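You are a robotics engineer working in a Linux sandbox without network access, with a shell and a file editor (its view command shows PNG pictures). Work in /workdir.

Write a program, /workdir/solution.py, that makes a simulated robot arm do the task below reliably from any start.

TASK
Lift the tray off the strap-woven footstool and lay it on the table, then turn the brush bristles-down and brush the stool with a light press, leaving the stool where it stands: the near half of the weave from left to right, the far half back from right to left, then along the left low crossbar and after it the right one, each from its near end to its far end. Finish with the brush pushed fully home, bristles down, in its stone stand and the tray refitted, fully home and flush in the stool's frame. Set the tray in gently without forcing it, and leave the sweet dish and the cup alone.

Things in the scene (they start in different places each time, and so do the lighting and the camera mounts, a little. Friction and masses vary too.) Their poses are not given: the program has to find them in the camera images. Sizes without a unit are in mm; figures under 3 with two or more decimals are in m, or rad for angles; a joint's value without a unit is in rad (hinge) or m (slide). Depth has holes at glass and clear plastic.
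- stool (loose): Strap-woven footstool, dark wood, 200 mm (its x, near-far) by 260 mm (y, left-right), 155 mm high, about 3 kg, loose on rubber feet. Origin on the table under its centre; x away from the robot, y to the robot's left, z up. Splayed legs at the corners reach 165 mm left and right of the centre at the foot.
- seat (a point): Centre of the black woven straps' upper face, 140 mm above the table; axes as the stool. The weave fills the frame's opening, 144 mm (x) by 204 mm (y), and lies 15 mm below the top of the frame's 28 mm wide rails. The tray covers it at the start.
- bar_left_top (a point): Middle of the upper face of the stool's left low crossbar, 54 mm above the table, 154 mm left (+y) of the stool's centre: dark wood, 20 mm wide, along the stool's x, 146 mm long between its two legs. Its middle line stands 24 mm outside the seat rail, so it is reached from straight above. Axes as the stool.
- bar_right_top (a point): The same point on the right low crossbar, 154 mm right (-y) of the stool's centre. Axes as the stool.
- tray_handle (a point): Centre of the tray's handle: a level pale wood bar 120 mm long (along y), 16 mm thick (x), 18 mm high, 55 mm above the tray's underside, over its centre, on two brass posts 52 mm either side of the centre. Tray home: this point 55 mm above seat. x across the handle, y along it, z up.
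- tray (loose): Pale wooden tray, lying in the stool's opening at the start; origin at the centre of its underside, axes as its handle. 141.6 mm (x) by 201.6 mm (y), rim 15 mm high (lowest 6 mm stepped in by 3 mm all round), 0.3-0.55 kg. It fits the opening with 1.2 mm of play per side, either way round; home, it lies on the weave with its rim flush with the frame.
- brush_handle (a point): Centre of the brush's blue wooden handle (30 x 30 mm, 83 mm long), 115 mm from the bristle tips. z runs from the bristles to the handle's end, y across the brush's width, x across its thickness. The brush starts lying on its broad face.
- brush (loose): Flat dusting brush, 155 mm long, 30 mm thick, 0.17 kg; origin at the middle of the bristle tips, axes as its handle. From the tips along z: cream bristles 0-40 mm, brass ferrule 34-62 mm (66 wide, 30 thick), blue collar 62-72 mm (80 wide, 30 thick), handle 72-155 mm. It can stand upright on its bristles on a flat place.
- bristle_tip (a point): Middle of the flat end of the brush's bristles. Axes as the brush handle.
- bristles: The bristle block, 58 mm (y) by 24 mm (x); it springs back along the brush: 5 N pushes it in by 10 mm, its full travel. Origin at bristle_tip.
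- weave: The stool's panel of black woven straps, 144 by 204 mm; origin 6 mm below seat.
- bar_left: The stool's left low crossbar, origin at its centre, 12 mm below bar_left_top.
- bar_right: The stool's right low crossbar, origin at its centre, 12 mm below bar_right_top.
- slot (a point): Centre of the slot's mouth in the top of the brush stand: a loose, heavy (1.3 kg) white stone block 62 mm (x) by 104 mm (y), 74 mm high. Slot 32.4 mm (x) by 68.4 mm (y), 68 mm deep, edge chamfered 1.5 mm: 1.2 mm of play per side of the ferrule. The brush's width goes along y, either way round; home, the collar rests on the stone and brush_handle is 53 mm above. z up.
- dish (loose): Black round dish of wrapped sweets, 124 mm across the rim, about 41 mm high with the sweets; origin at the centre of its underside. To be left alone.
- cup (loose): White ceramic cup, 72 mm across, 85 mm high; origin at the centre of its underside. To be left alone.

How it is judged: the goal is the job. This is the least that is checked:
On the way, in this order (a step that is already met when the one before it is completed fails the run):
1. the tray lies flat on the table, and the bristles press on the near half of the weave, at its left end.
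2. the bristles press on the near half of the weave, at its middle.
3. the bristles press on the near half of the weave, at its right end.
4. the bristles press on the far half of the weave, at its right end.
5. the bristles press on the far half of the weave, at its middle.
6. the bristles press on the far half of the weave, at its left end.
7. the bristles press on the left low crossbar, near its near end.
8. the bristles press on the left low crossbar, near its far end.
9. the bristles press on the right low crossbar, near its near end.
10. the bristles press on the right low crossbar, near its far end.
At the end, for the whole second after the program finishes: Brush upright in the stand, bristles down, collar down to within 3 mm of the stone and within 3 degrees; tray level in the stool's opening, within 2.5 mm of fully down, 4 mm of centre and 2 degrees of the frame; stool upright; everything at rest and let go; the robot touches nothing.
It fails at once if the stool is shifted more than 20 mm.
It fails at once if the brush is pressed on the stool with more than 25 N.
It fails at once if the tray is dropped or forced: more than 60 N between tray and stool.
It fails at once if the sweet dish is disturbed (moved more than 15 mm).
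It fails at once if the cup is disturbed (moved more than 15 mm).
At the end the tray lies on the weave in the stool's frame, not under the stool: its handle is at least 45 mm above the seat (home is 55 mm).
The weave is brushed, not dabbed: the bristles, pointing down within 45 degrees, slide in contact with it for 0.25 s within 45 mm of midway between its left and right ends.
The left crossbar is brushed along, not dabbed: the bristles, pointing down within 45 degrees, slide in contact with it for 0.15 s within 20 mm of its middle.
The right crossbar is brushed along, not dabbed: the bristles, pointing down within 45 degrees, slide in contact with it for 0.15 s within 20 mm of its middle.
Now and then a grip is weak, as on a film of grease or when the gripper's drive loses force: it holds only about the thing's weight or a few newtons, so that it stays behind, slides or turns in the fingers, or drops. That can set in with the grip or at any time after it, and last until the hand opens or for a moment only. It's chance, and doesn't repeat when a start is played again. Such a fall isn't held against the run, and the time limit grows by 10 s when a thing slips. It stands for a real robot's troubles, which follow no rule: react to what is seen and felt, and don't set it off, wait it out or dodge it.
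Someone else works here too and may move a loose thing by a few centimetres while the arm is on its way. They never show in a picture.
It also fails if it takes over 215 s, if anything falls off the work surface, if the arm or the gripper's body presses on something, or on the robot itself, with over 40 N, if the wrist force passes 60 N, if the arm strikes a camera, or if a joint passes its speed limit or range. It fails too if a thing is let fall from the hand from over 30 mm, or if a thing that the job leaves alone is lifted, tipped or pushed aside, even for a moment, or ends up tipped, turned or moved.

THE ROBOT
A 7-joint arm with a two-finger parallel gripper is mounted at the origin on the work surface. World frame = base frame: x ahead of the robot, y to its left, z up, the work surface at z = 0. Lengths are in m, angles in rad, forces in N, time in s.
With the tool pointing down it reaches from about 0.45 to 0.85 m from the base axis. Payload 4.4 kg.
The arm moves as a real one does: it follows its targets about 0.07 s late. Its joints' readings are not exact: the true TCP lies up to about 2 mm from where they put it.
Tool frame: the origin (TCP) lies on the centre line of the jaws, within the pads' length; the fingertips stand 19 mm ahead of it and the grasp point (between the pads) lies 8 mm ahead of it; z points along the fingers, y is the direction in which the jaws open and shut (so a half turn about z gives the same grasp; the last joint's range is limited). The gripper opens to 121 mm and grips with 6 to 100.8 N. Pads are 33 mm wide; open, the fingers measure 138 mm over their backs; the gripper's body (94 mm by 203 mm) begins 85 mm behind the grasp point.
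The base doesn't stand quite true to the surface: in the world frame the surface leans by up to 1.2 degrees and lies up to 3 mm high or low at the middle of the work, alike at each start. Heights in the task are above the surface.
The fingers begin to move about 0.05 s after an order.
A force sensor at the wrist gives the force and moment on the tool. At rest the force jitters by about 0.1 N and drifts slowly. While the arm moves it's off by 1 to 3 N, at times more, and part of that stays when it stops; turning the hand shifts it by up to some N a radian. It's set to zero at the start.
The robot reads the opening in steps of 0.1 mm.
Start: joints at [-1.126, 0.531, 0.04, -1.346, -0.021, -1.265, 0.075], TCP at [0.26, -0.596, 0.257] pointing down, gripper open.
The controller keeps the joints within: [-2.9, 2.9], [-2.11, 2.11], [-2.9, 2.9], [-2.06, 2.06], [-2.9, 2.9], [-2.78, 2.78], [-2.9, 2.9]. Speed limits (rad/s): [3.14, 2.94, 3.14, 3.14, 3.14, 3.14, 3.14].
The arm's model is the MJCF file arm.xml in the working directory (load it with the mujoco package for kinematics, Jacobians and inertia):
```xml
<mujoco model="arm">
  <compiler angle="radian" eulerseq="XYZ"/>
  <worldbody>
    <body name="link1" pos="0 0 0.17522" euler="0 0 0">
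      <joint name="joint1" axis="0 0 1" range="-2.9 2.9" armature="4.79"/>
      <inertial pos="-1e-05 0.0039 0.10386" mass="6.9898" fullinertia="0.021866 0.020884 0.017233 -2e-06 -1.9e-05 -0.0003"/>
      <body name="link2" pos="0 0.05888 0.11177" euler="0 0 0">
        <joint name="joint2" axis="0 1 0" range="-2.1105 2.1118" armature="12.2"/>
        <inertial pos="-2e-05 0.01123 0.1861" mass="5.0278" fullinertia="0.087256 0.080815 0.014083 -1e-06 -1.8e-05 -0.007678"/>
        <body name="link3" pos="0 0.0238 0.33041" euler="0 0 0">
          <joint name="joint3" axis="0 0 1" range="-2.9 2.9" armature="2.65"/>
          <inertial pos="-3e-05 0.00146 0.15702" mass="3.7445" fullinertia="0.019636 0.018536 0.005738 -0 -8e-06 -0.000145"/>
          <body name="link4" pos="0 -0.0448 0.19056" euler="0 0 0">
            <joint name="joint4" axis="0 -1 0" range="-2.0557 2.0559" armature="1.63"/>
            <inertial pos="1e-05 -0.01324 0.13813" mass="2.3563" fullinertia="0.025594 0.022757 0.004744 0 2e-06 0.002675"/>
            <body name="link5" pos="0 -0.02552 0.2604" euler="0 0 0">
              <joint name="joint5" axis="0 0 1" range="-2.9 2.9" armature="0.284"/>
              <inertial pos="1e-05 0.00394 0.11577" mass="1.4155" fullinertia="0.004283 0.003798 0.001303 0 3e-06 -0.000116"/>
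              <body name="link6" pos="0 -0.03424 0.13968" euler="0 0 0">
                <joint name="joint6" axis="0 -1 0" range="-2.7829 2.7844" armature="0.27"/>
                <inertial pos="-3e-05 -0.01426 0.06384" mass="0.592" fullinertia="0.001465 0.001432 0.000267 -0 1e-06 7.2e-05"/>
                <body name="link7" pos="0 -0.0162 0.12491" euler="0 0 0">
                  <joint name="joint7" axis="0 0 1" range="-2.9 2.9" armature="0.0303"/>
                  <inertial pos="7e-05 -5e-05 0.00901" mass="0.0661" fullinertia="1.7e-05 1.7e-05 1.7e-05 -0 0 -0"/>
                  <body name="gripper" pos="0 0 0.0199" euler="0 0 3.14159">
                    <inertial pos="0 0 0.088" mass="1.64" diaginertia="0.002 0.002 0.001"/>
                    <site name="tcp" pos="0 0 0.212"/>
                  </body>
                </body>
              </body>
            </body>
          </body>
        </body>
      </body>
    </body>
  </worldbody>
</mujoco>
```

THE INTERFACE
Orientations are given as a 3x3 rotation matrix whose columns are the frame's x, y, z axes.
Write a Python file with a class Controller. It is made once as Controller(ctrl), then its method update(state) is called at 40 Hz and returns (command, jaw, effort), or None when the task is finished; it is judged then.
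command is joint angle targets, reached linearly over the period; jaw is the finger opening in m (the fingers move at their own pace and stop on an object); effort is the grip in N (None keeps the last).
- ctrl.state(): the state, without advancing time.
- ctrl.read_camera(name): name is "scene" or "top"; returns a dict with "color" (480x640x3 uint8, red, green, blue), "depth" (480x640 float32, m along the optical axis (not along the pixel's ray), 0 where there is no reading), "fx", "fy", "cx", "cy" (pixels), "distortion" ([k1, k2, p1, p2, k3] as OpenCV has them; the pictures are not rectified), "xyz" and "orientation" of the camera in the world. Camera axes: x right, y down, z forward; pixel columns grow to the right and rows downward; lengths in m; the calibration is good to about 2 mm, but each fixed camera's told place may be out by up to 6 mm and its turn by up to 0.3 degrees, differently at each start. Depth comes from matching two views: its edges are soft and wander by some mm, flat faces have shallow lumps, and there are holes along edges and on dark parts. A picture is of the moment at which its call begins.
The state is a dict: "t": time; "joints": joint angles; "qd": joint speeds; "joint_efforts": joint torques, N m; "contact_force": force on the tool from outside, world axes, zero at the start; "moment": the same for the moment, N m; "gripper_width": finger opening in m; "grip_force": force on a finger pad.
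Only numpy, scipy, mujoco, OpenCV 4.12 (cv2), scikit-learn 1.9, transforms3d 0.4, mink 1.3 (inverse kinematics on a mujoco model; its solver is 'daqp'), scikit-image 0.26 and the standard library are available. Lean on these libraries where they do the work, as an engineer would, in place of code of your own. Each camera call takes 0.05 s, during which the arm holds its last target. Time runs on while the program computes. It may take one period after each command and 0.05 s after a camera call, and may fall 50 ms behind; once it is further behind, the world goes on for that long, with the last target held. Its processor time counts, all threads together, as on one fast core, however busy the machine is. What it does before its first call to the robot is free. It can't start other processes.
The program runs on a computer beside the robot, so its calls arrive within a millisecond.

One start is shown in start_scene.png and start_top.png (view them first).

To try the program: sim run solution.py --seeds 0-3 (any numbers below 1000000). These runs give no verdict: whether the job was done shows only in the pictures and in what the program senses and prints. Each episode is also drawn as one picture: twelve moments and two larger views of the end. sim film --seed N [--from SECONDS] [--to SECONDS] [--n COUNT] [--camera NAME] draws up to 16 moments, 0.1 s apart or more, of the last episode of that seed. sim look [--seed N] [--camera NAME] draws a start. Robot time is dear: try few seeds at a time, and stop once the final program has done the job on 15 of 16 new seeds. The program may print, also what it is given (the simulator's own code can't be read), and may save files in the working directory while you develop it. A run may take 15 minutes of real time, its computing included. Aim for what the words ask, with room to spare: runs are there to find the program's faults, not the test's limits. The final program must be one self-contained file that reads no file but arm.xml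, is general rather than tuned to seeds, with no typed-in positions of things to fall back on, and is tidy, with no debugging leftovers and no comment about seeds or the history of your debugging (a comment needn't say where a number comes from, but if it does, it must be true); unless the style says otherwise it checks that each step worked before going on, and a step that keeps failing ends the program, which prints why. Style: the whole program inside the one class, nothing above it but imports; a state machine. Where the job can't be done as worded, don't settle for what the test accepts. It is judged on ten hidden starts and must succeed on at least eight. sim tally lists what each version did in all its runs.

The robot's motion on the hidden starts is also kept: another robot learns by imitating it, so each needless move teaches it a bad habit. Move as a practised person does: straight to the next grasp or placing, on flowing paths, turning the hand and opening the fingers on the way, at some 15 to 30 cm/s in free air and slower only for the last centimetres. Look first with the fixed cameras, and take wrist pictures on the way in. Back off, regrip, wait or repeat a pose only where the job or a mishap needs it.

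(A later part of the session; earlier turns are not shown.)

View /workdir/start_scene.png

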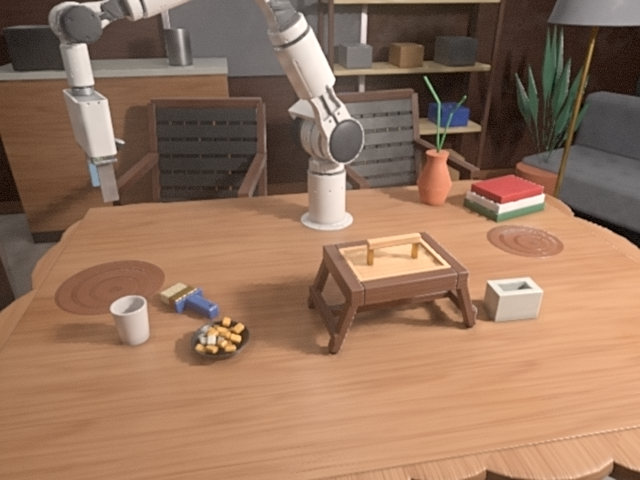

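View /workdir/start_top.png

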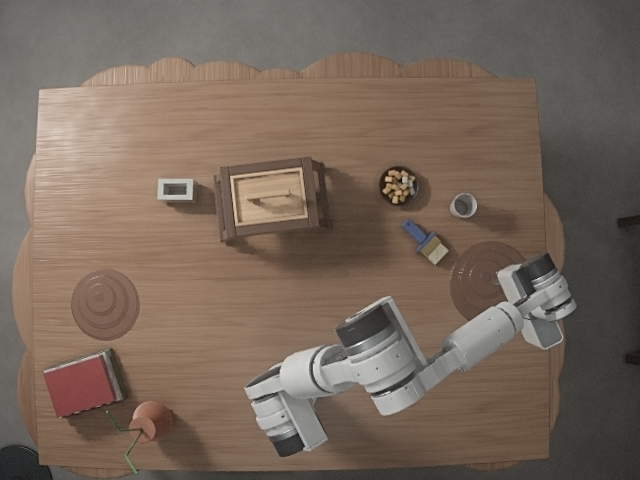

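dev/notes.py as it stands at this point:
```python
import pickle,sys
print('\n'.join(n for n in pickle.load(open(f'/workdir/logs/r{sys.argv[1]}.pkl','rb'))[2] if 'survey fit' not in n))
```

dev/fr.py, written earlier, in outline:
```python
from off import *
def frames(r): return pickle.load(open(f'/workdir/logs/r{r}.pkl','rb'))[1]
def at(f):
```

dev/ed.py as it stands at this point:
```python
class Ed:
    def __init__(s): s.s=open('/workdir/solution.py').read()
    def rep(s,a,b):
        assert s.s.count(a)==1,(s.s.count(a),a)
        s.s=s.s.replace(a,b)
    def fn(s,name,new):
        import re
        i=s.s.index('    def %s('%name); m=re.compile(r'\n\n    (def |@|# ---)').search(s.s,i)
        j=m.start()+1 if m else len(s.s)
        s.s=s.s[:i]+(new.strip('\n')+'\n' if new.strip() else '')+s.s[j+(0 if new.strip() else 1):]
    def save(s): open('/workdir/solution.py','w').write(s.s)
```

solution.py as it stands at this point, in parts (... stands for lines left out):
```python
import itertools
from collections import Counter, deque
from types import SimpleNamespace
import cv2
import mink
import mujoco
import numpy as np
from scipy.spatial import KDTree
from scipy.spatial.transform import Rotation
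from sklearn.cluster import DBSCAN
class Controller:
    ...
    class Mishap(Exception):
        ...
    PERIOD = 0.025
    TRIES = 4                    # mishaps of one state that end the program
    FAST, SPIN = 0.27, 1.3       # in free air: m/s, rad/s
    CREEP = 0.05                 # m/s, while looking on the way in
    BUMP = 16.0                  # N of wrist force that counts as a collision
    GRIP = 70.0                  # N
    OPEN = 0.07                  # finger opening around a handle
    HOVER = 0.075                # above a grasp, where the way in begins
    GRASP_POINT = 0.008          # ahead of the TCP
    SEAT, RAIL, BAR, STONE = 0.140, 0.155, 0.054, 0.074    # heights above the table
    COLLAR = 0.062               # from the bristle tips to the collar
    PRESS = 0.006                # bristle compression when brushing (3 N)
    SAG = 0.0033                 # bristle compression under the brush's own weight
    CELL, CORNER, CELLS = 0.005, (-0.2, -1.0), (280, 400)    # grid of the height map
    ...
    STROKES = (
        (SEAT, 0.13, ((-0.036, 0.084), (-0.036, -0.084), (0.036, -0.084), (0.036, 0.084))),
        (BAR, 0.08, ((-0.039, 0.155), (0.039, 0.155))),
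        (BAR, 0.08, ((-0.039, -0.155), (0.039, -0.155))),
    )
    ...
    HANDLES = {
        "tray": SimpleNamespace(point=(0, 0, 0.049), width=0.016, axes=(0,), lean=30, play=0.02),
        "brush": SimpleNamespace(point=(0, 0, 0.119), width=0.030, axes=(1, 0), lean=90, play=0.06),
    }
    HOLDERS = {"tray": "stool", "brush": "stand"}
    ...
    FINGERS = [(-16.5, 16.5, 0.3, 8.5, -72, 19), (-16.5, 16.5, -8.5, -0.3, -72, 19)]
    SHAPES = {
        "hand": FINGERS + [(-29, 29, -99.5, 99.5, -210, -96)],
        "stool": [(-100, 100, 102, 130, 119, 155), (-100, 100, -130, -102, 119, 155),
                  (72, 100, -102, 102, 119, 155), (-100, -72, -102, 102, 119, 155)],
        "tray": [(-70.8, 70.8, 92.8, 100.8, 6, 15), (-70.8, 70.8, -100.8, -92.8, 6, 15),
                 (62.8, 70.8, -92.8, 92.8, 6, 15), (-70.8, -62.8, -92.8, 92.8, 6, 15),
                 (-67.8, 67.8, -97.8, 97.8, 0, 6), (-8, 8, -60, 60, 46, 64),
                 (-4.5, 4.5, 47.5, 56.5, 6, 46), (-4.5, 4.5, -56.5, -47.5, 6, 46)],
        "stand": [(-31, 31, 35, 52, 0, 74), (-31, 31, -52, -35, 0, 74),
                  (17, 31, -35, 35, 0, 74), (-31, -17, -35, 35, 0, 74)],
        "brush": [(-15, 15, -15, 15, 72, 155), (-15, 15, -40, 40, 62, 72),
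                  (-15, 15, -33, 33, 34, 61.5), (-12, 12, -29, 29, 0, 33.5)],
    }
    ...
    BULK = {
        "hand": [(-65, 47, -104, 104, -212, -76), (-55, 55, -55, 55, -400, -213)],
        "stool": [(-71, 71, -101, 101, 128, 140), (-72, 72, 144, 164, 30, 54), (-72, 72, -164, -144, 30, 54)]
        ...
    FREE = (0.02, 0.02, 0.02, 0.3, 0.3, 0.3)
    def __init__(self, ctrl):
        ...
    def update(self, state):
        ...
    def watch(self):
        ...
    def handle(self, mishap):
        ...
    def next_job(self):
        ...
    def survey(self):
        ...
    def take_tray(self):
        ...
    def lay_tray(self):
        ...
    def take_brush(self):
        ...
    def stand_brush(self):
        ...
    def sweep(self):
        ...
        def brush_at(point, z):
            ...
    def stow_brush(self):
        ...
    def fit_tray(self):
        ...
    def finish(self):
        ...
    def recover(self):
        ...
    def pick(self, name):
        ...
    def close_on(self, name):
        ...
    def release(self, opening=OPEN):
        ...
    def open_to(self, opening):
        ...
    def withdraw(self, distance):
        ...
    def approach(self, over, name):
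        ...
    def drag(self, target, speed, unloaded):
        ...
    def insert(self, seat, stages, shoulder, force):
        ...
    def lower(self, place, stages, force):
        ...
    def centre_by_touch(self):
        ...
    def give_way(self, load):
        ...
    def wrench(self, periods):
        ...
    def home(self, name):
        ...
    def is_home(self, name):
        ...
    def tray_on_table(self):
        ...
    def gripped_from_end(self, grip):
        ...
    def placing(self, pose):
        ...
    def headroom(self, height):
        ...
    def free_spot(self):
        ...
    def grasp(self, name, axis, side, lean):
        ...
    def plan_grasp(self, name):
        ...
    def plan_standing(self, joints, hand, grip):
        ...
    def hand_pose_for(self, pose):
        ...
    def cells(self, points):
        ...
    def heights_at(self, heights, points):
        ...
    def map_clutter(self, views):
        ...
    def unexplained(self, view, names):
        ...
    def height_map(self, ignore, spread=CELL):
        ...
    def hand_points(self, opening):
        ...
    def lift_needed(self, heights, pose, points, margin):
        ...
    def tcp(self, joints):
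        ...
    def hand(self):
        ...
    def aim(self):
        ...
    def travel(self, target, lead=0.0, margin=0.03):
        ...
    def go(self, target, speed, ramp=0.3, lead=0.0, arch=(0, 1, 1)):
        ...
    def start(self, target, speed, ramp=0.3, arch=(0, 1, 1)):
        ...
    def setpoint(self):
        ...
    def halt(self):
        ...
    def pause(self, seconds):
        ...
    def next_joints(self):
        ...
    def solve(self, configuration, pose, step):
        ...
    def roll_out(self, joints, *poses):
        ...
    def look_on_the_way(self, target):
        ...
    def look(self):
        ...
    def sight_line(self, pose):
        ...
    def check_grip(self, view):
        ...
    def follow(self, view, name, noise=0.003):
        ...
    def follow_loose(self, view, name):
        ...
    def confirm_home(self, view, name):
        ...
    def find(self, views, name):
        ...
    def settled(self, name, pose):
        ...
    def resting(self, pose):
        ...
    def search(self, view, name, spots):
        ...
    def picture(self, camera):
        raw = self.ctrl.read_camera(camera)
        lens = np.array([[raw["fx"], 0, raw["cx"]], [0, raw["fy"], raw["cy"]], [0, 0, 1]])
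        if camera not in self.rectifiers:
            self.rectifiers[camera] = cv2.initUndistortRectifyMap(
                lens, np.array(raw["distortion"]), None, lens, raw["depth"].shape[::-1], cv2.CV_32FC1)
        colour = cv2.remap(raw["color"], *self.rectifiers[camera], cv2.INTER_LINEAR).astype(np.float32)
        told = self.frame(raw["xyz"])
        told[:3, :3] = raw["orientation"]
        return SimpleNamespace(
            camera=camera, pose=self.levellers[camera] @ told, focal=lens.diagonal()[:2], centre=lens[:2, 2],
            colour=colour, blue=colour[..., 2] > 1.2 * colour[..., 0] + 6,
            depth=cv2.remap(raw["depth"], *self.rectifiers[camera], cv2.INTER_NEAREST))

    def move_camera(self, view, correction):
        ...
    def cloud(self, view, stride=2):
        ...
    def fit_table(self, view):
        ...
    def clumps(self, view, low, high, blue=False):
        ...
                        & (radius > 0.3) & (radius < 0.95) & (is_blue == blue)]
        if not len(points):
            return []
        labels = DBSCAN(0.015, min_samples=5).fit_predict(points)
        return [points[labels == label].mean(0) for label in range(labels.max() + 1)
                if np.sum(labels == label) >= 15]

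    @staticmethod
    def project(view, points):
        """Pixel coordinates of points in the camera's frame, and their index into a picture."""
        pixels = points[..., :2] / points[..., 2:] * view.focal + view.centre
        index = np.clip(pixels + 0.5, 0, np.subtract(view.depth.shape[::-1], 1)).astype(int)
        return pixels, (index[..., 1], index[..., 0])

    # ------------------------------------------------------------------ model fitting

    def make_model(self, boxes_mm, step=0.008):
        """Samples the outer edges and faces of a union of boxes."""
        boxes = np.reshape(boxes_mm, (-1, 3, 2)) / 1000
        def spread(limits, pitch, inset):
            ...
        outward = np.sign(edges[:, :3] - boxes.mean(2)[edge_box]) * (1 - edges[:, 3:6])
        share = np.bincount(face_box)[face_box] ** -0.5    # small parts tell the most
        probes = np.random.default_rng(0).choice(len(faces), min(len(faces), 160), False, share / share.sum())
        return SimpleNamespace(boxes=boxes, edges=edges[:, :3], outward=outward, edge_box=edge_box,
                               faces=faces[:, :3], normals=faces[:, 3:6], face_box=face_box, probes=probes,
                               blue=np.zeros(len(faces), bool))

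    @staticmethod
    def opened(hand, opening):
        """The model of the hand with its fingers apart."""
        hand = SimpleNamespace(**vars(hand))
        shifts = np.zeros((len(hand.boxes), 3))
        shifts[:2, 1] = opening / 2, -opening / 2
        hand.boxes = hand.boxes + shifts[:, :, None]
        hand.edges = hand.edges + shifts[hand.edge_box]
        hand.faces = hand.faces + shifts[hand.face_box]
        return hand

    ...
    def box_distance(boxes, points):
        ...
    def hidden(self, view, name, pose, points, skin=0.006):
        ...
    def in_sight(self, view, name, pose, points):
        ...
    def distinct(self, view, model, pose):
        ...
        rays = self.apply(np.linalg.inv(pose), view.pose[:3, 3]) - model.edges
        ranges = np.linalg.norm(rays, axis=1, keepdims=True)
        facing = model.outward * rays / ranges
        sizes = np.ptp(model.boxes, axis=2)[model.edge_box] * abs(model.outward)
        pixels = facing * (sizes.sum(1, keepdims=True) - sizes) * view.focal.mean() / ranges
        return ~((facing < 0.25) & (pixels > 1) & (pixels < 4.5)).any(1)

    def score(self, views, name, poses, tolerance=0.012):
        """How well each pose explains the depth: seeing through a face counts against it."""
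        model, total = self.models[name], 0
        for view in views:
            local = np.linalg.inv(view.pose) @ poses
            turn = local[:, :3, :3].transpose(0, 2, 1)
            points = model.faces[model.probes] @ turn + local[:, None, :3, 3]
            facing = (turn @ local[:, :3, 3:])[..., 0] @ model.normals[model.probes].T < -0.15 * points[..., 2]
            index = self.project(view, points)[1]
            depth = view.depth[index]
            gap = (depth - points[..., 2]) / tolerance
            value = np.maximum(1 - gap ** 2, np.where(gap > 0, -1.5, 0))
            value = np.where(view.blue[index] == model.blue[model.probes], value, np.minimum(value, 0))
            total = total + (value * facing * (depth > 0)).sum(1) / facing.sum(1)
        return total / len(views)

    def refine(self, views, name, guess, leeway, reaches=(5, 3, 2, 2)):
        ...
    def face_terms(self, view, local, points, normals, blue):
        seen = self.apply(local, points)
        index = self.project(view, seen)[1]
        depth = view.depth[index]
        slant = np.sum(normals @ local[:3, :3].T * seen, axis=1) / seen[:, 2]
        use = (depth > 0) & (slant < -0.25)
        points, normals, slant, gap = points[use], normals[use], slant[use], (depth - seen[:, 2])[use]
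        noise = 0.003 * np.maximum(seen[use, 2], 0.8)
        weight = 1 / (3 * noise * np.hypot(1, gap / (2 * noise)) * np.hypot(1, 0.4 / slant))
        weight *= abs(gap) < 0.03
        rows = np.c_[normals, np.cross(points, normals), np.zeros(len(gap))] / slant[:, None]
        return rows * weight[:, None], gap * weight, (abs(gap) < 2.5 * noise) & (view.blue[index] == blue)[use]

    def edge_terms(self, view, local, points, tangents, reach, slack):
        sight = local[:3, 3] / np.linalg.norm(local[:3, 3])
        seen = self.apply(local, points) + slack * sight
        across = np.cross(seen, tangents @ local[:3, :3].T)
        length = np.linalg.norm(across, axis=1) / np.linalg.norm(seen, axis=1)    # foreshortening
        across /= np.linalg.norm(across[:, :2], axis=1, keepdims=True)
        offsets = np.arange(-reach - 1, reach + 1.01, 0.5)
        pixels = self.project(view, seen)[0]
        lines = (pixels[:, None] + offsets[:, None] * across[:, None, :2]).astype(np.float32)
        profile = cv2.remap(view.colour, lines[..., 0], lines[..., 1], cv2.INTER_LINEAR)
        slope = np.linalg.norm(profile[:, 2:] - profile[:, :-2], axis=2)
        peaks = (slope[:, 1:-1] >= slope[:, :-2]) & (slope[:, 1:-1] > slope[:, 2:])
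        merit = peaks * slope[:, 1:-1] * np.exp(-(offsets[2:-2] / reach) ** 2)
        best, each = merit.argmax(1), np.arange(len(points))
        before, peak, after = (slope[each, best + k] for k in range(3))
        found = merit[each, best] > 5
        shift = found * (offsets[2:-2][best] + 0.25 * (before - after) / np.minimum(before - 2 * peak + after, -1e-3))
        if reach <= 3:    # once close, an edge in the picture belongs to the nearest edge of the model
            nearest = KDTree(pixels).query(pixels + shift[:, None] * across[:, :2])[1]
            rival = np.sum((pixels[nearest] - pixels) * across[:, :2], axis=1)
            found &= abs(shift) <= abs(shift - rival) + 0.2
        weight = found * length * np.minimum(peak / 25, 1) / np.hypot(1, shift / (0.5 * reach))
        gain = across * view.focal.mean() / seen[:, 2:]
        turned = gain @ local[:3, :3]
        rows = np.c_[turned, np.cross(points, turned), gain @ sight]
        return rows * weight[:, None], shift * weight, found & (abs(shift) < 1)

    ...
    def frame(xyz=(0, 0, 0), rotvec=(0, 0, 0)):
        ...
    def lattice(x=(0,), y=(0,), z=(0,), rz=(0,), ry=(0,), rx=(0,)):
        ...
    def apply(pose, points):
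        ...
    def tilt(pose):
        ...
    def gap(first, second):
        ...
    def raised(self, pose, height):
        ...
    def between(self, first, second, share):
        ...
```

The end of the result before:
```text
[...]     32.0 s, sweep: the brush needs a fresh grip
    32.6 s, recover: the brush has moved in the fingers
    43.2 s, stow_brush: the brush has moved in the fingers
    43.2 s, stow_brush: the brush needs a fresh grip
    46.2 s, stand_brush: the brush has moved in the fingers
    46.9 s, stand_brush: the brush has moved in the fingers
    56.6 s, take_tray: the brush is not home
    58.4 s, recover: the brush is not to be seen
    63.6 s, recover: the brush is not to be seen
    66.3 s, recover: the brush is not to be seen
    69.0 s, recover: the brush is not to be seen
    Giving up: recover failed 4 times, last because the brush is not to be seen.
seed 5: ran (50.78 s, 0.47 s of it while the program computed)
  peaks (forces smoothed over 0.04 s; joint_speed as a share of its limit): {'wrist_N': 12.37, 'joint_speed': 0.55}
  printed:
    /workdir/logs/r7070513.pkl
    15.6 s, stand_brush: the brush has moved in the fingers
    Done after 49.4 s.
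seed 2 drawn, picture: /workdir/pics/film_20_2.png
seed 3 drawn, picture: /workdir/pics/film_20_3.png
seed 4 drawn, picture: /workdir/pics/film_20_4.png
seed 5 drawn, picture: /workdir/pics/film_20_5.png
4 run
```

```bash
cd /workdir/dev; mv ../logs/r11355537.pkl ../logs/r2.pkl; mv ../logs/r8521858.pkl ../logs/r3.pkl; mv ../logs/r17133940.pkl ../logs/r4.pkl; mv ../logs/r7070513.pkl ../logs/r5.pkl; python notes.py 4 | head -120; python notes.py 3 | sed -n 15,75p; python notes.py 5 | grep -A3 -E "stand_brush fit|CLOSED|LOWER|twist" | grep -v stool; cat > o10.py <<'E'
from fr import *
ims=[]
for a in sys.argv[1:]:
    r,t=a.split(':');f=min([f for f in frames(r) if f['n']=='scene'],key=lambda f:abs(f['st']['t']-float(t)))
    V=at(f);view=run(V.look());n=f['held'] or 'brush'
    ims.append(overlay(V,view,n,V.pose[n],6,14))
sheet(ims,4,'dev/a.png')
E
python o10.py 3:27.5 3:34 3:37.2 4:31.8 4:43.1 4:46.1 4:56.5 5:15.5
```

View /workdir/dev/a.png

```text
0.00 ===== survey
0.53 ===== take_tray
3.61 take_tray fit hand d=[-2.7  0.5  1. ] a=0.0 q=0.74
3.71 take_tray fit stool d=[ 0.3 -1.  -0. ] a=0.1 q=0.83
3.73 take_tray fit stool d=[-0.7  0.3 -0. ] a=0.1 q=0.88
3.73 take_tray fit tray d=[ 0.2  0.7 -0.9] a=0.3 q=0.81
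5.38 take_tray CLOSED w=15.8 shift [-1.   0.2  0. ]
5.86 ===== lay_tray
7.71 lay_tray fit hand d=[-1.7  0.9 -0.4] a=0.0 q=0.73
7.78 lay_tray fit tray d=[-0.1 -0.3 -0.9] a=0.0 q=0.81
7.78 lay_tray fit tray d=[-0.1 -0.3 -0.9] a=0.4 q=0.82
7.83 lay_tray fit tray d=[ 1.  -0.3  0.7] a=0.3 q=0.80
      grip [ 0.2 -0.  58.4] tilt 180.0
8.63 lay_tray LOWER True off floor [ 0.3 -0.3 -0.5]
      twists [-0.33]
9.31 ===== take_brush
11.98 take_brush fit hand d=[0.8 0.9 0.7] a=0.0 q=0.73
12.08 take_brush fit brush d=[ 1.1  2.6 -0. ] a=1.2 q=0.59
12.11 take_brush fit brush d=[ 0.3 -2.5 -0. ] a=1.5 q=0.65
12.13 take_brush fit tray d=[-1.6 -0.6  0. ] a=0.3 q=0.60
12.16 take_brush fit tray d=[2.8 0.  0. ] a=0.1 q=0.82
13.51 take_brush CLOSED w=29.8 shift [0. 0. 0.]
13.51 ===== stand_brush
15.31 stand_brush fit hand d=[ 2.1  1.3 -4.3] a=0.0 q=0.77
15.38 stand_brush fit brush d=[1.4 1.2 5. ] a=0.0 q=0.64
15.38 stand_brush fit brush d=[2.6 2.3 5.3] a=1.5 q=0.68
      grip [-87.8  -0.   93.8] tilt 130.0
      twists [-0.33]
17.21 stand_brush fit hand d=[-2.5 -1.4  3.5] a=0.0 q=0.80
17.28 stand_brush fit brush d=[-3.   1.2  0. ] a=2.1 q=0.73
17.78 stand_brush CLOSED w=29.8 shift [0. 0. 0.]
18.03 ===== sweep
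20.58 sweep fit hand d=[-0.1 -0.3 -1.4] a=0.0 q=0.74
20.66 sweep fit brush d=[0.2 1.1 0.1] a=0.0 q=0.65
20.66 sweep fit brush d=[0.6 3.1 0.2] a=3.0 q=0.64
20.68 sweep fit brush d=[-0.3 -1.5 -1. ] a=2.7 q=0.65
20.68 sweep fit brush d=[-1.9 -9.3 -1. ] a=2.7 q=0.69
20.68 sweep fit brush d=[-0.4 -2.1  6.7] a=3.1 q=0.60
      grip [  3.8  -0.  130.3] tilt 180.0
20.83 sweep fit stool d=[ 0.8 -1.2 -0. ] a=0.1 q=0.80
20.86 sweep fit stool d=[-0.6  0.3 -0. ] a=0.1 q=0.83
26.76 sweep fit hand d=[-0.1 -0.3 -1.6] a=0.0 q=0.73
26.83 sweep fit brush d=[0.2 1.2 0.6] a=0.0 q=0.64
26.83 sweep fit brush d=[0.4 1.9 0.5] a=0.6 q=0.66
26.86 sweep fit brush d=[-1.6 -7.7  0.7] a=2.8 q=0.60
26.86 sweep fit brush d=[-2.1 -9.9 -0.7] a=3.6 q=0.65
26.86 sweep fit brush d=[-1.2 -5.8  8.5] a=0.3 q=0.67
      grip [  4.4  -0.  130.1] tilt 180.0
26.91 sweep fit stool d=[ 0.6 -1.2 -0. ] a=0.1 q=0.81
26.93 sweep fit stool d=[-0.6  0.3 -0. ] a=0.1 q=0.84
31.83 sweep fit hand d=[-0.1 -0.4 -0.8] a=0.0 q=0.88
31.91 sweep fit brush d=[ 0.1  0.3 -0.4] a=0.0 q=0.58
31.91 sweep fit brush d=[ 0.8  3.7 -0.5] a=2.7 q=0.55
31.93 sweep fit brush d=[0.8 3.9 7.3] a=3.0 q=0.58
31.93 sweep fit brush d=[ 0.1  0.6 -1.9] a=1.5 q=0.62
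31.93 sweep fit brush d=[ 0.1  0.3 -1. ] a=1.9 q=0.52
      grip [  9.8  -0.  130.8] tilt 175.5
31.96 ===== recover
32.46 recover fit hand d=[ 0.   0.1 -0.8] a=0.0 q=0.78
32.53 recover fit brush d=[-0.1 -0.6  0.7] a=0.0 q=0.54
32.53 recover fit brush d=[-0.7 -3.5  0.6] a=4.2 q=0.66
      grip [  6.2  -0.  130.2] tilt 179.7
32.58 ===== stand_brush
33.76 stand_brush fit hand d=[-0.  -0.  -1.8] a=0.0 q=0.74
33.83 stand_brush fit brush d=[-0.6 -2.8  1.3] a=0.0 q=0.60
33.83 stand_brush fit brush d=[0.1 0.6 1.3] a=2.0 q=0.58
33.86 stand_brush fit brush d=[0.1 0.6 1.3] a=2.0 q=0.59
33.86 stand_brush fit brush d=[0.7 3.3 1. ] a=6.9 q=0.60
33.86 stand_brush fit brush d=[0.5 2.4 1.4] a=6.6 q=0.50
      grip [  3.5  -0.  129.1] tilt 179.7
      twists [-0.33]
35.14 stand_brush fit hand d=[-0.  -0.1 -0.9] a=0.0 q=0.71
35.22 stand_brush fit brush d=[-1.7  2.8 -0. ] a=4.6 q=0.74
35.72 stand_brush CLOSED w=29.8 shift [0. 0. 0.]
35.97 ===== sweep
37.14 sweep fit hand d=[-0.1 -0.3 -1. ] a=0.0 q=0.79
37.22 sweep fit brush d=[0.3 1.5 0.5] a=0.0 q=0.58
37.22 sweep fit brush d=[0.7 3.4 0.4] a=1.3 q=0.55
37.24 sweep fit brush d=[1.4 6.8 7.7] a=6.1 q=0.51
37.24 sweep fit brush d=[-1.9 -8.7 -0.7] a=6.1 q=0.62
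37.24 sweep fit brush d=[1.5 7.2 4.1] a=6.4 q=0.48
      grip [  1.4  -0.  127.4] tilt 180.0
37.37 sweep fit stool d=[ 0.8 -1.3 -0. ] a=0.1 q=0.81
37.39 sweep fit stool d=[-0.4  0.2 -0. ] a=0.1 q=0.83
40.57 ===== stow_brush
43.07 stow_brush fit hand d=[-1.   1.5 -2.7] a=0.0 q=0.82
43.14 stow_brush fit brush d=[-0.3  0.   3.1] a=0.0 q=0.60
43.14 stow_brush fit brush d=[ 0.5 -0.1  3.3] a=0.5 q=0.62
43.17 stow_brush fit brush d=[-14.6   1.6   0.1] a=8.4 q=0.67
43.17 stow_brush fit brush d=[ 4.4 -0.5  2.8] a=5.8 q=0.63
43.17 stow_brush fit brush d=[ 0.4 -0.  -4.6] a=0.3 q=0.63
      grip [  3.5   0.  124.4] tilt 176.4
43.19 ===== recover
44.12 recover fit hand d=[-0.4 -0.  -0.5] a=0.0 q=0.80
44.19 recover fit brush d=[ 0.3 -0.  -1. ] a=0.0 q=0.66
44.19 recover fit brush d=[-0.5  0.1 -1.1] a=0.7 q=0.67
      grip [  3.7   0.  125.1] tilt 176.4
44.24 ===== stand_brush
46.07 stand_brush fit hand d=[-0.2 -0.1  2.5] a=0.0 q=0.90
46.14 stand_brush fit brush d=[ 1.2 -0.1 -3.7] a=0.0 q=0.53
46.14 stand_brush fit brush d=[-0.6  0.1 -3.7] a=1.5 q=0.52
46.17 stand_brush fit brush d=[-0.8  0.1 -3.6] a=1.9 q=0.58
46.17 stand_brush fit brush d=[ 4.  -0.5 -0.5] a=4.0 q=0.61
46.17 stand_brush fit brush d=[ 3.7 -0.4  3.2] a=7.2 q=0.71
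      grip [ -1.2   0.  127.8] tilt 178.8
46.82 stand_brush fit hand d=[ 0.1 -0.4  0.5] a=0.0 q=0.90
46.89 stand_brush fit brush d=[ 1.  -0.1  0.1] a=0.0 q=0.56
46.89 stand_brush fit brush d=[ 4.7 -0.5  0.7] a=3.1 q=0.65
46.92 stand_brush fit brush d=[-1.9  0.2  0.1] a=3.7 q=0.60
46.92 stand_brush fit brush d=[-6.6  0.7  0.6] a=2.3 q=0.66
46.92 stand_brush fit brush d=[-3.1  0.3 -7.5] a=2.8 q=0.60
      grip [  4.8   0.  126.6] tilt 177.5
      twists [-0.33]
48.17 stand_brush fit hand d=[-0.3 -0.3 -0.6] a=0.0 q=0.84
48.24 stand_brush fit brush d=[-3.4 -1.6  0. ] a=1.4 q=0.67
48.74 stand_brush CLOSED w=29.8 shift [0. 0. 0.]
48.99 ===== stow_brush
50.87 stow_brush fit hand d=[ 0.6  0.6 -2.4] a=0.0 q=0.82
50.94 stow_brush fit brush d=[-1.5  0.2  2.9] a=0.0 q=0.64
50.94 stow_brush fit brush d=[-2.9  0.3  2.9] a=1.3 q=0.66
      twists [-0.11]
9.22 ===== take_brush
11.88 take_brush fit hand d=[1.9 1.7 0.7] a=0.0 q=0.75
11.97 take_brush fit brush d=[-2.7  3.2 -0. ] a=0.7 q=0.62
12.00 take_brush fit brush d=[ 0.6 -2.4 -0. ] a=1.4 q=0.68
12.75 take_brush fit hand d=[-0.9 -0.7  0.5] a=0.0 q=0.76
12.85 take_brush fit brush d=[-0.3  3.5 -0. ] a=2.2 q=0.65
12.88 take_brush fit brush d=[ 0.5 -2.4 -0. ] a=1.5 q=0.70
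12.90 take_brush fit tray d=[-2.  -0.4  0. ] a=0.1 q=0.65
12.93 take_brush fit tray d=[0.8 0.8 0. ] a=0.3 q=0.72
14.28 take_brush CLOSED w=29.8 shift [0. 0. 0.]
14.28 ===== stand_brush
16.07 stand_brush fit hand d=[ 1.5  1.9 -4.4] a=0.0 q=0.72
16.15 stand_brush fit brush d=[-2.4 -2.3  3.1] a=0.0 q=0.66
16.15 stand_brush fit brush d=[-3.2 -3.1  2.9] a=1.1 q=0.67
      grip [-102.4   -0.    72.3] tilt 120.0
      twists [-0.11]
18.07 stand_brush fit hand d=[-1.2 -2.   2.5] a=0.0 q=0.78
18.15 stand_brush fit brush d=[-4.4 -1.2 -0. ] a=1.1 q=0.75
18.65 stand_brush CLOSED w=29.8 shift [0. 0. 0.]
18.90 ===== sweep
21.43 sweep fit hand d=[-0.   0.6 -1.3] a=0.0 q=0.76
21.50 sweep fit brush d=[ 0.1 -1.3  0.3] a=0.0 q=0.65
21.50 sweep fit brush d=[ 0.1 -2.4  0.6] a=1.3 q=0.68
      grip [  1.   -0.  129.3] tilt 180.0
21.57 sweep fit stool d=[ 0.9 -1.5 -0. ] a=0.2 q=0.76
21.60 sweep fit stool d=[-1.   0.4 -0. ] a=0.1 q=0.79
27.50 sweep fit hand d=[ 0.  -0.1 -1.8] a=0.0 q=0.80
27.57 sweep fit brush d=[-0.1  1.9  1.1] a=0.0 q=0.46
27.57 sweep fit brush d=[-0.4  8.4  1.2] a=4.7 q=0.63
27.60 sweep fit brush d=[ 0.2 -3.8  0.6] a=1.1 q=0.64
27.60 sweep fit brush d=[ 0.2 -3.8  7.8] a=0.9 q=0.60
27.60 sweep fit brush d=[ 0.2 -4.4 -2.1] a=0.6 q=0.51
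      grip [  9.9  -0.  127.9] tilt 175.1
27.71 ===== recover
28.21 recover fit hand d=[ 0.  -0.4 -2.3] a=0.0 q=0.79
28.28 recover fit brush d=[-0.   0.3  0.6] a=0.0 q=0.59
28.28 recover fit brush d=[-0.   0.1  0.7] a=0.2 q=0.57
28.31 recover fit brush d=[ 0.  -0.   0.8] a=0.2 q=0.56
28.31 recover fit brush d=[-0.1  1.9  1.4] a=2.4 q=0.75
28.31 recover fit brush d=[ 0.1 -2.8 -1.9] a=2.7 q=0.56
      grip [  7.3  -0.  126.9] tilt 178.7
28.39 ===== stand_brush
29.59 stand_brush fit hand d=[-0.   0.1 -0.7] a=0.0 q=0.65
29.67 stand_brush fit brush d=[ 0.  -0.5 -1.9] a=0.0 q=0.56
29.67 stand_brush fit brush d=[-0.1  1.5 -1.9] a=1.3 q=0.61
29.69 stand_brush fit brush d=[ 0.1 -1.6 -1.4] a=1.3 q=0.45
29.69 stand_brush fit brush d=[ 0.  -0.8 -3.2] a=0.3 q=0.67
29.69 stand_brush fit brush d=[ 0.3 -8.3  4.6] a=0.6 q=0.71
      grip [ 11.2  -0.  129.1] tilt 173.3
30.43 stand_brush fit hand d=[-0.   0.2 -1. ] a=0.0 q=0.68
30.51 stand_brush fit brush d=[ 0.  -0.5  0.8] a=0.0 q=0.61
30.51 stand_brush fit brush d=[ 0.  -0.   0.7] a=0.4 q=0.60
30.53 stand_brush fit brush d=[-0.3  6.9  0.3] a=7.4 q=0.60
30.53 stand_brush fit brush d=[ 0.3 -7.4  2.4] a=1.0 q=0.58
30.53 stand_brush fit brush d=[-0.1  1.9 -5.6] a=1.9 q=0.58
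      grip [ 10.7  -0.  128.5] tilt 173.3
      twists [-0.11]
31.86 stand_brush fit hand d=[ 0.  -0.  -0.5] a=0.0 q=0.66
31.93 stand_brush fit brush d=[-1.4 -1.1 -0. ] a=0.9 q=0.59
32.43 stand_brush CLOSED w=29.8 shift [0. 0. 0.]
5.53 take_tray CLOSED w=15.7 shift [-2.   0.2  0. ]
6.03 ===== lay_tray
7.85 lay_tray fit hand d=[-1.  -0.1  0.9] a=0.0 q=0.82
7.92 lay_tray fit tray d=[ 0.1  0.5 -1.2] a=0.0 q=0.79
--
8.75 lay_tray LOWER True off floor [ 0.4 -0.2  0.4]
      twists [-0.02]
9.43 ===== take_brush
12.15 take_brush fit hand d=[2.1 0.8 0.8] a=0.0 q=0.69
12.25 take_brush fit brush d=[ 0.1  3.3 -0. ] a=1.6 q=0.61
--
13.68 take_brush CLOSED w=29.8 shift [0. 0. 0.]
13.68 ===== stand_brush
15.47 stand_brush fit hand d=[-0.   1.1 -6. ] a=0.0 q=0.77
15.55 stand_brush fit brush d=[-4.6 -3.2  5. ] a=0.0 q=0.66
15.55 stand_brush fit brush d=[-5.8 -4.   5. ] a=1.5 q=0.69
      grip [-92.   -0.   86.3] tilt 128.5
      twists [-0.02]
17.40 stand_brush fit hand d=[-2.2 -1.3  3.2] a=0.0 q=0.77
17.48 stand_brush fit brush d=[-3.3  0.7  0. ] a=0.2 q=0.81
17.98 stand_brush CLOSED w=29.8 shift [0. 0. 0.]
18.23 ===== sweep
20.85 sweep fit hand d=[-0.1 -0.9 -1.4] a=0.0 q=0.70
20.93 sweep fit brush d=[0.3 2.8 0.7] a=0.0 q=0.65
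--
39.55 stow_brush LOWER True off floor [-0.  -0.3  0.8]
      twists [-0.02]
40.20 ===== take_tray
42.23 take_tray fit hand d=[-0.5  0.6  1.8] a=0.0 q=0.76
42.33 take_tray fit tray d=[-0.5 -0.1  0. ] a=0.1 q=0.75
--
43.77 take_tray CLOSED w=15.8 shift [0. 0. 0.]
44.27 ===== fit_tray
46.08 fit_tray fit hand d=[-0.1 -1.3 -0.5] a=0.0 q=0.73
46.15 fit_tray fit tray d=[0.1 1.  1.6] a=0.0 q=0.72
--
47.95 fit_tray LOWER True off floor [ 0.   0.  -0.3]
      twists [-0.02 -0.2 ]
48.27 ===== finish
49.17 finish fit hand d=[ 0.   0.  -0.7] a=0.0 q=0.75
```

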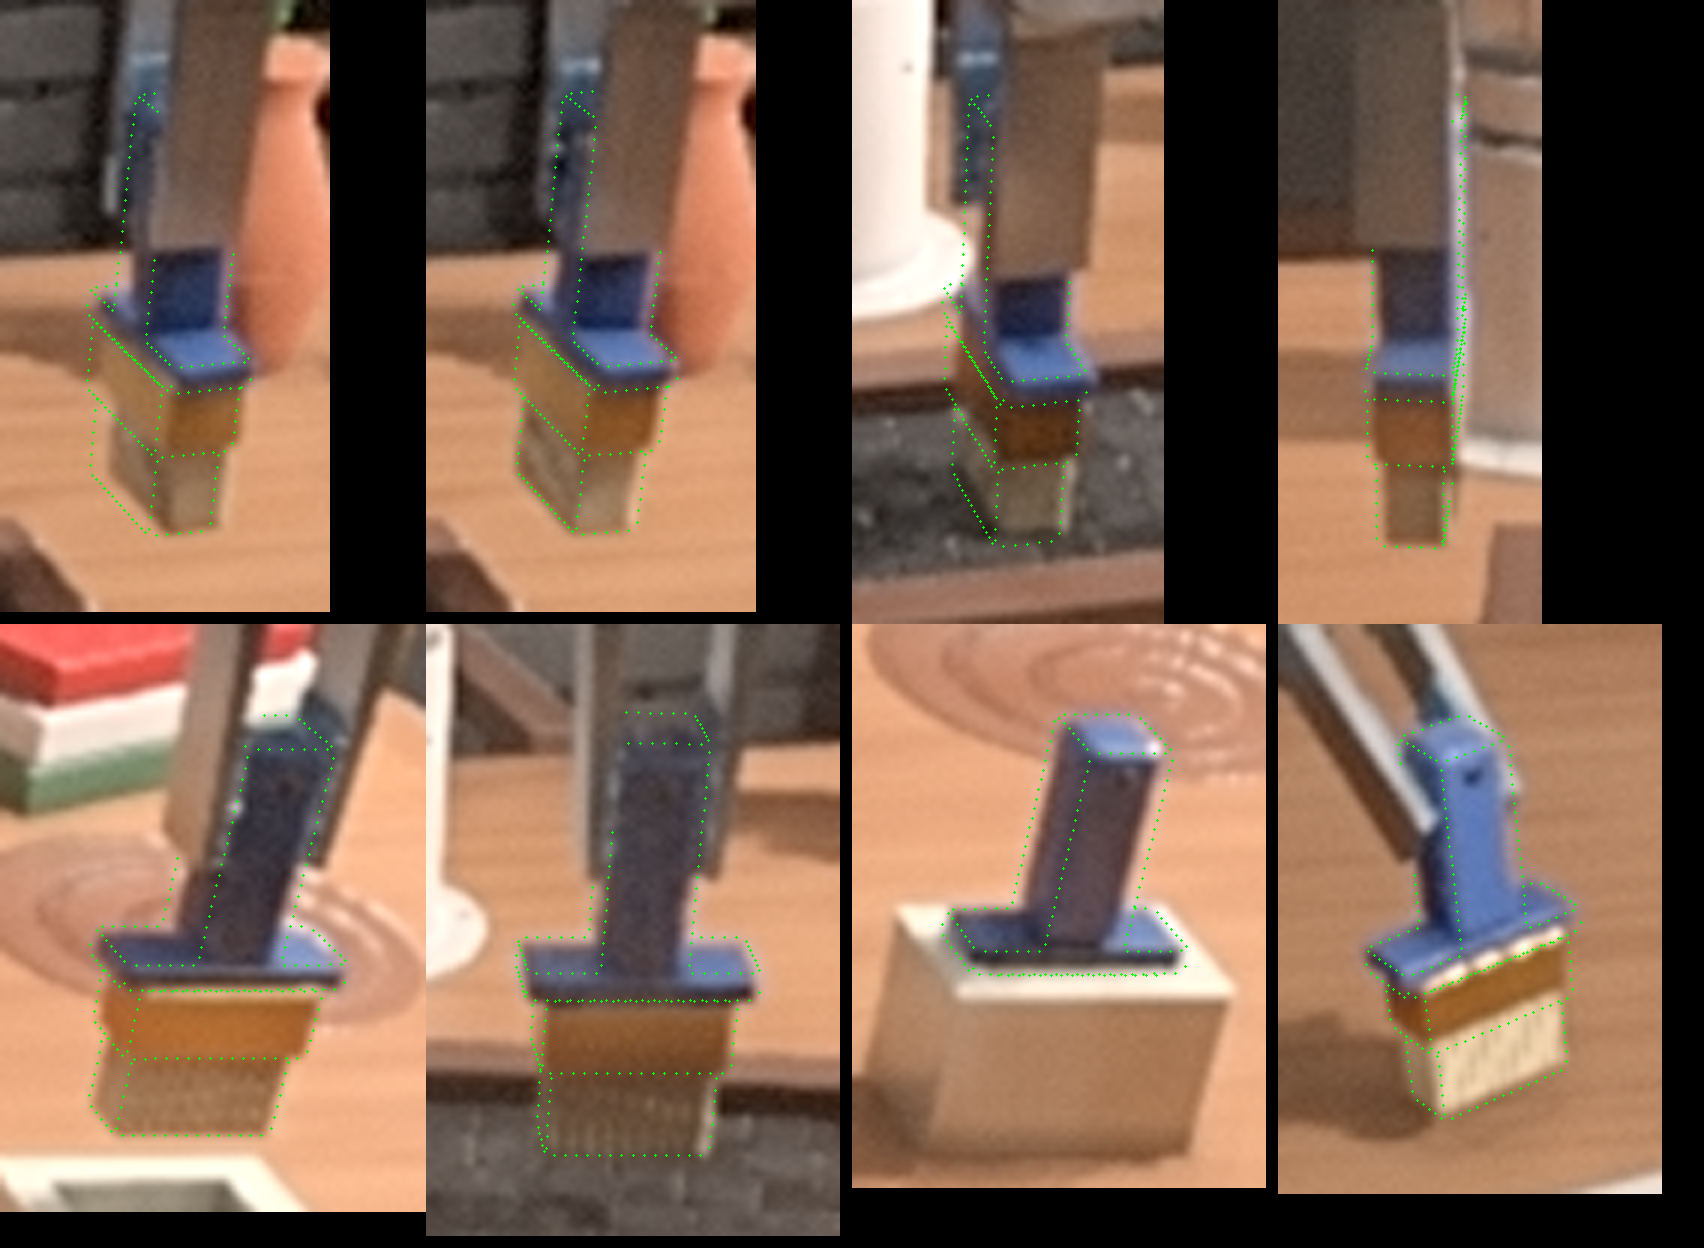

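```bash
cd /workdir/dev; python - <<'E'
from ed import Ed
e=Ed()
e.rep("colour=colour, blue=colour[..., 2] > 1.2 * colour[..., 0] + 6,","colour=colour, blue=colour[..., 2] > 1.2 * colour[..., 0] + 6, warm=colour[..., 2] < 0.7 * colour[..., 0],")
e.rep("(view.blue[index] == blue)[use]","~self.miscoloured(view, index, blue)[use]")
e.rep("np.where(view.blue[index] == model.blue[model.probes], value, np.minimum(value, 0))","np.where(self.miscoloured(view, index, model.blue[model.probes]), np.minimum(value, 0), value)")
e.rep('''    def score(self''','''    @staticmethod
    def miscoloured(view, index, blue):
        """Blue parts may look grey in shade, but never warm; other parts never look blue."""
        return np.where(blue, view.warm[index], view.blue[index])

    def score(self''')
e.rep('''        if reach <= 3: ''','''        agree = found & (abs(shift) < 1)
        if reach <= 3: ''')
e.rep("shift * weight, found & (abs(shift) < 1)","shift * weight, agree")
e.save()
E
cat > o11.py <<'E'
from fr import *
from collections import defaultdict
R=defaultdict(list)
FR={r:[f for f in frames(r) if f['n']=='scene'][1:] for r in sys.argv[1:]}
for r,F in FR.items():
  for f in F:
    V=at(f);view=run(V.look())
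    for n in ('brush','tray','stand','stool'):
      if n!='brush' and f is not F[0] and n!=V.held: continue
      m=V.models[n];E=m.edges.copy()
      if V.held==n:
        jaws=abs(V.grip[1,:3])>.7;lee=np.r_[np.where(jaws,1e-5,.01),np.where(jaws,.1,1e-5)]
      else: lee=V.resting(V.pose[n])
      for b in(0,.5,1,1.5,2):
        m.edges=E-m.outward*b/1e3
        # visibility is judged on the sharp model
        ins=V.in_sight;V.in_sight=lambda v,nn,p,pts:ins(v,nn,p,E if pts is m.edges else pts)
        T,q=V.refine([view],n,V.pose[n],lee,(5,4,3,2,2));del V.in_sight
        R[n,V.held==n,b].append((q,np.degrees(abs(np.pi-V.tilt(np.linalg.inv(V.pose['hand'])@T))) if V.held==n and f['state']!='stand_brush' else np.nan))
      m.edges=E
for k in sorted(R):
    a=np.array(R[k]);print(k,len(a),'q mean %.2f min %.2f'%(a[:,0].mean(),a[:,0].min()),'pitch rms %.1f max %.1f'%(np.sqrt(np.nanmean(a[:,1]**2)),np.nanmax(np.r_[0,a[:,1]])))
E
python o11.py 0 1 2 3 4 5 2>/dev/null
```

```text
('brush', False, 0) 56 q mean 0.76 min 0.45 pitch rms nan max 0.0
('brush', False, 0.5) 56 q mean 0.78 min 0.45 pitch rms nan max 0.0
('brush', False, 1) 56 q mean 0.79 min 0.44 pitch rms nan max 0.0
('brush', False, 1.5) 56 q mean 0.78 min 0.46 pitch rms nan max 0.0
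('brush', False, 2) 56 q mean 0.77 min 0.45 pitch rms nan max 0.0
('brush', True, 0) 44 q mean 0.75 min 0.63 pitch rms 1.9 max 4.7
('brush', True, 0.5) 44 q mean 0.76 min 0.63 pitch rms 1.7 max 4.7
('brush', True, 1) 44 q mean 0.77 min 0.64 pitch rms 1.7 max 4.9
('brush', True, 1.5) 44 q mean 0.78 min 0.64 pitch rms 1.6 max 5.0
('brush', True, 2) 44 q mean 0.78 min 0.65 pitch rms 1.7 max 5.1
('stand', False, 0) 6 q mean 0.89 min 0.84 pitch rms nan max 0.0
('stand', False, 0.5) 6 q mean 0.88 min 0.84 pitch rms nan max 0.0
('stand', False, 1) 6 q mean 0.85 min 0.81 pitch rms nan max 0.0
('stand', False, 1.5) 6 q mean 0.82 min 0.77 pitch rms nan max 0.0
('stand', False, 2) 6 q mean 0.79 min 0.75 pitch rms nan max 0.0
('stool', False, 0) 6 q mean 0.88 min 0.84 pitch rms nan max 0.0
('stool', False, 0.5) 6 q mean 0.86 min 0.85 pitch rms nan max 0.0
('stool', False, 1) 6 q mean 0.81 min 0.78 pitch rms nan max 0.0
('stool', False, 1.5) 6 q mean 0.77 min 0.75 pitch rms nan max 0.0
('stool', False, 2) 6 q mean 0.76 min 0.72 pitch rms nan max 0.0
('tray', False, 0) 6 q mean 0.84 min 0.82 pitch rms nan max 0.0
('tray', False, 0.5) 6 q mean 0.80 min 0.77 pitch rms nan max 0.0
('tray', False, 1) 6 q mean 0.74 min 0.71 pitch rms nan max 0.0
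('tray', False, 1.5) 6 q mean 0.70 min 0.65 pitch rms nan max 0.0
('tray', False, 2) 6 q mean 0.71 min 0.67 pitch rms nan max 0.0
('tray', True, 0) 13 q mean 0.77 min 0.69 pitch rms 0.2 max 0.4
('tray', True, 0.5) 13 q mean 0.74 min 0.66 pitch rms 0.3 max 0.5
('tray', True, 1) 13 q mean 0.70 min 0.63 pitch rms 0.3 max 0.6
('tray', True, 1.5) 13 q mean 0.66 min 0.61 pitch rms 0.4 max 0.8
('tray', True, 2) 13 q mean 0.64 min 0.62 pitch rms 0.6 max 1.4
```

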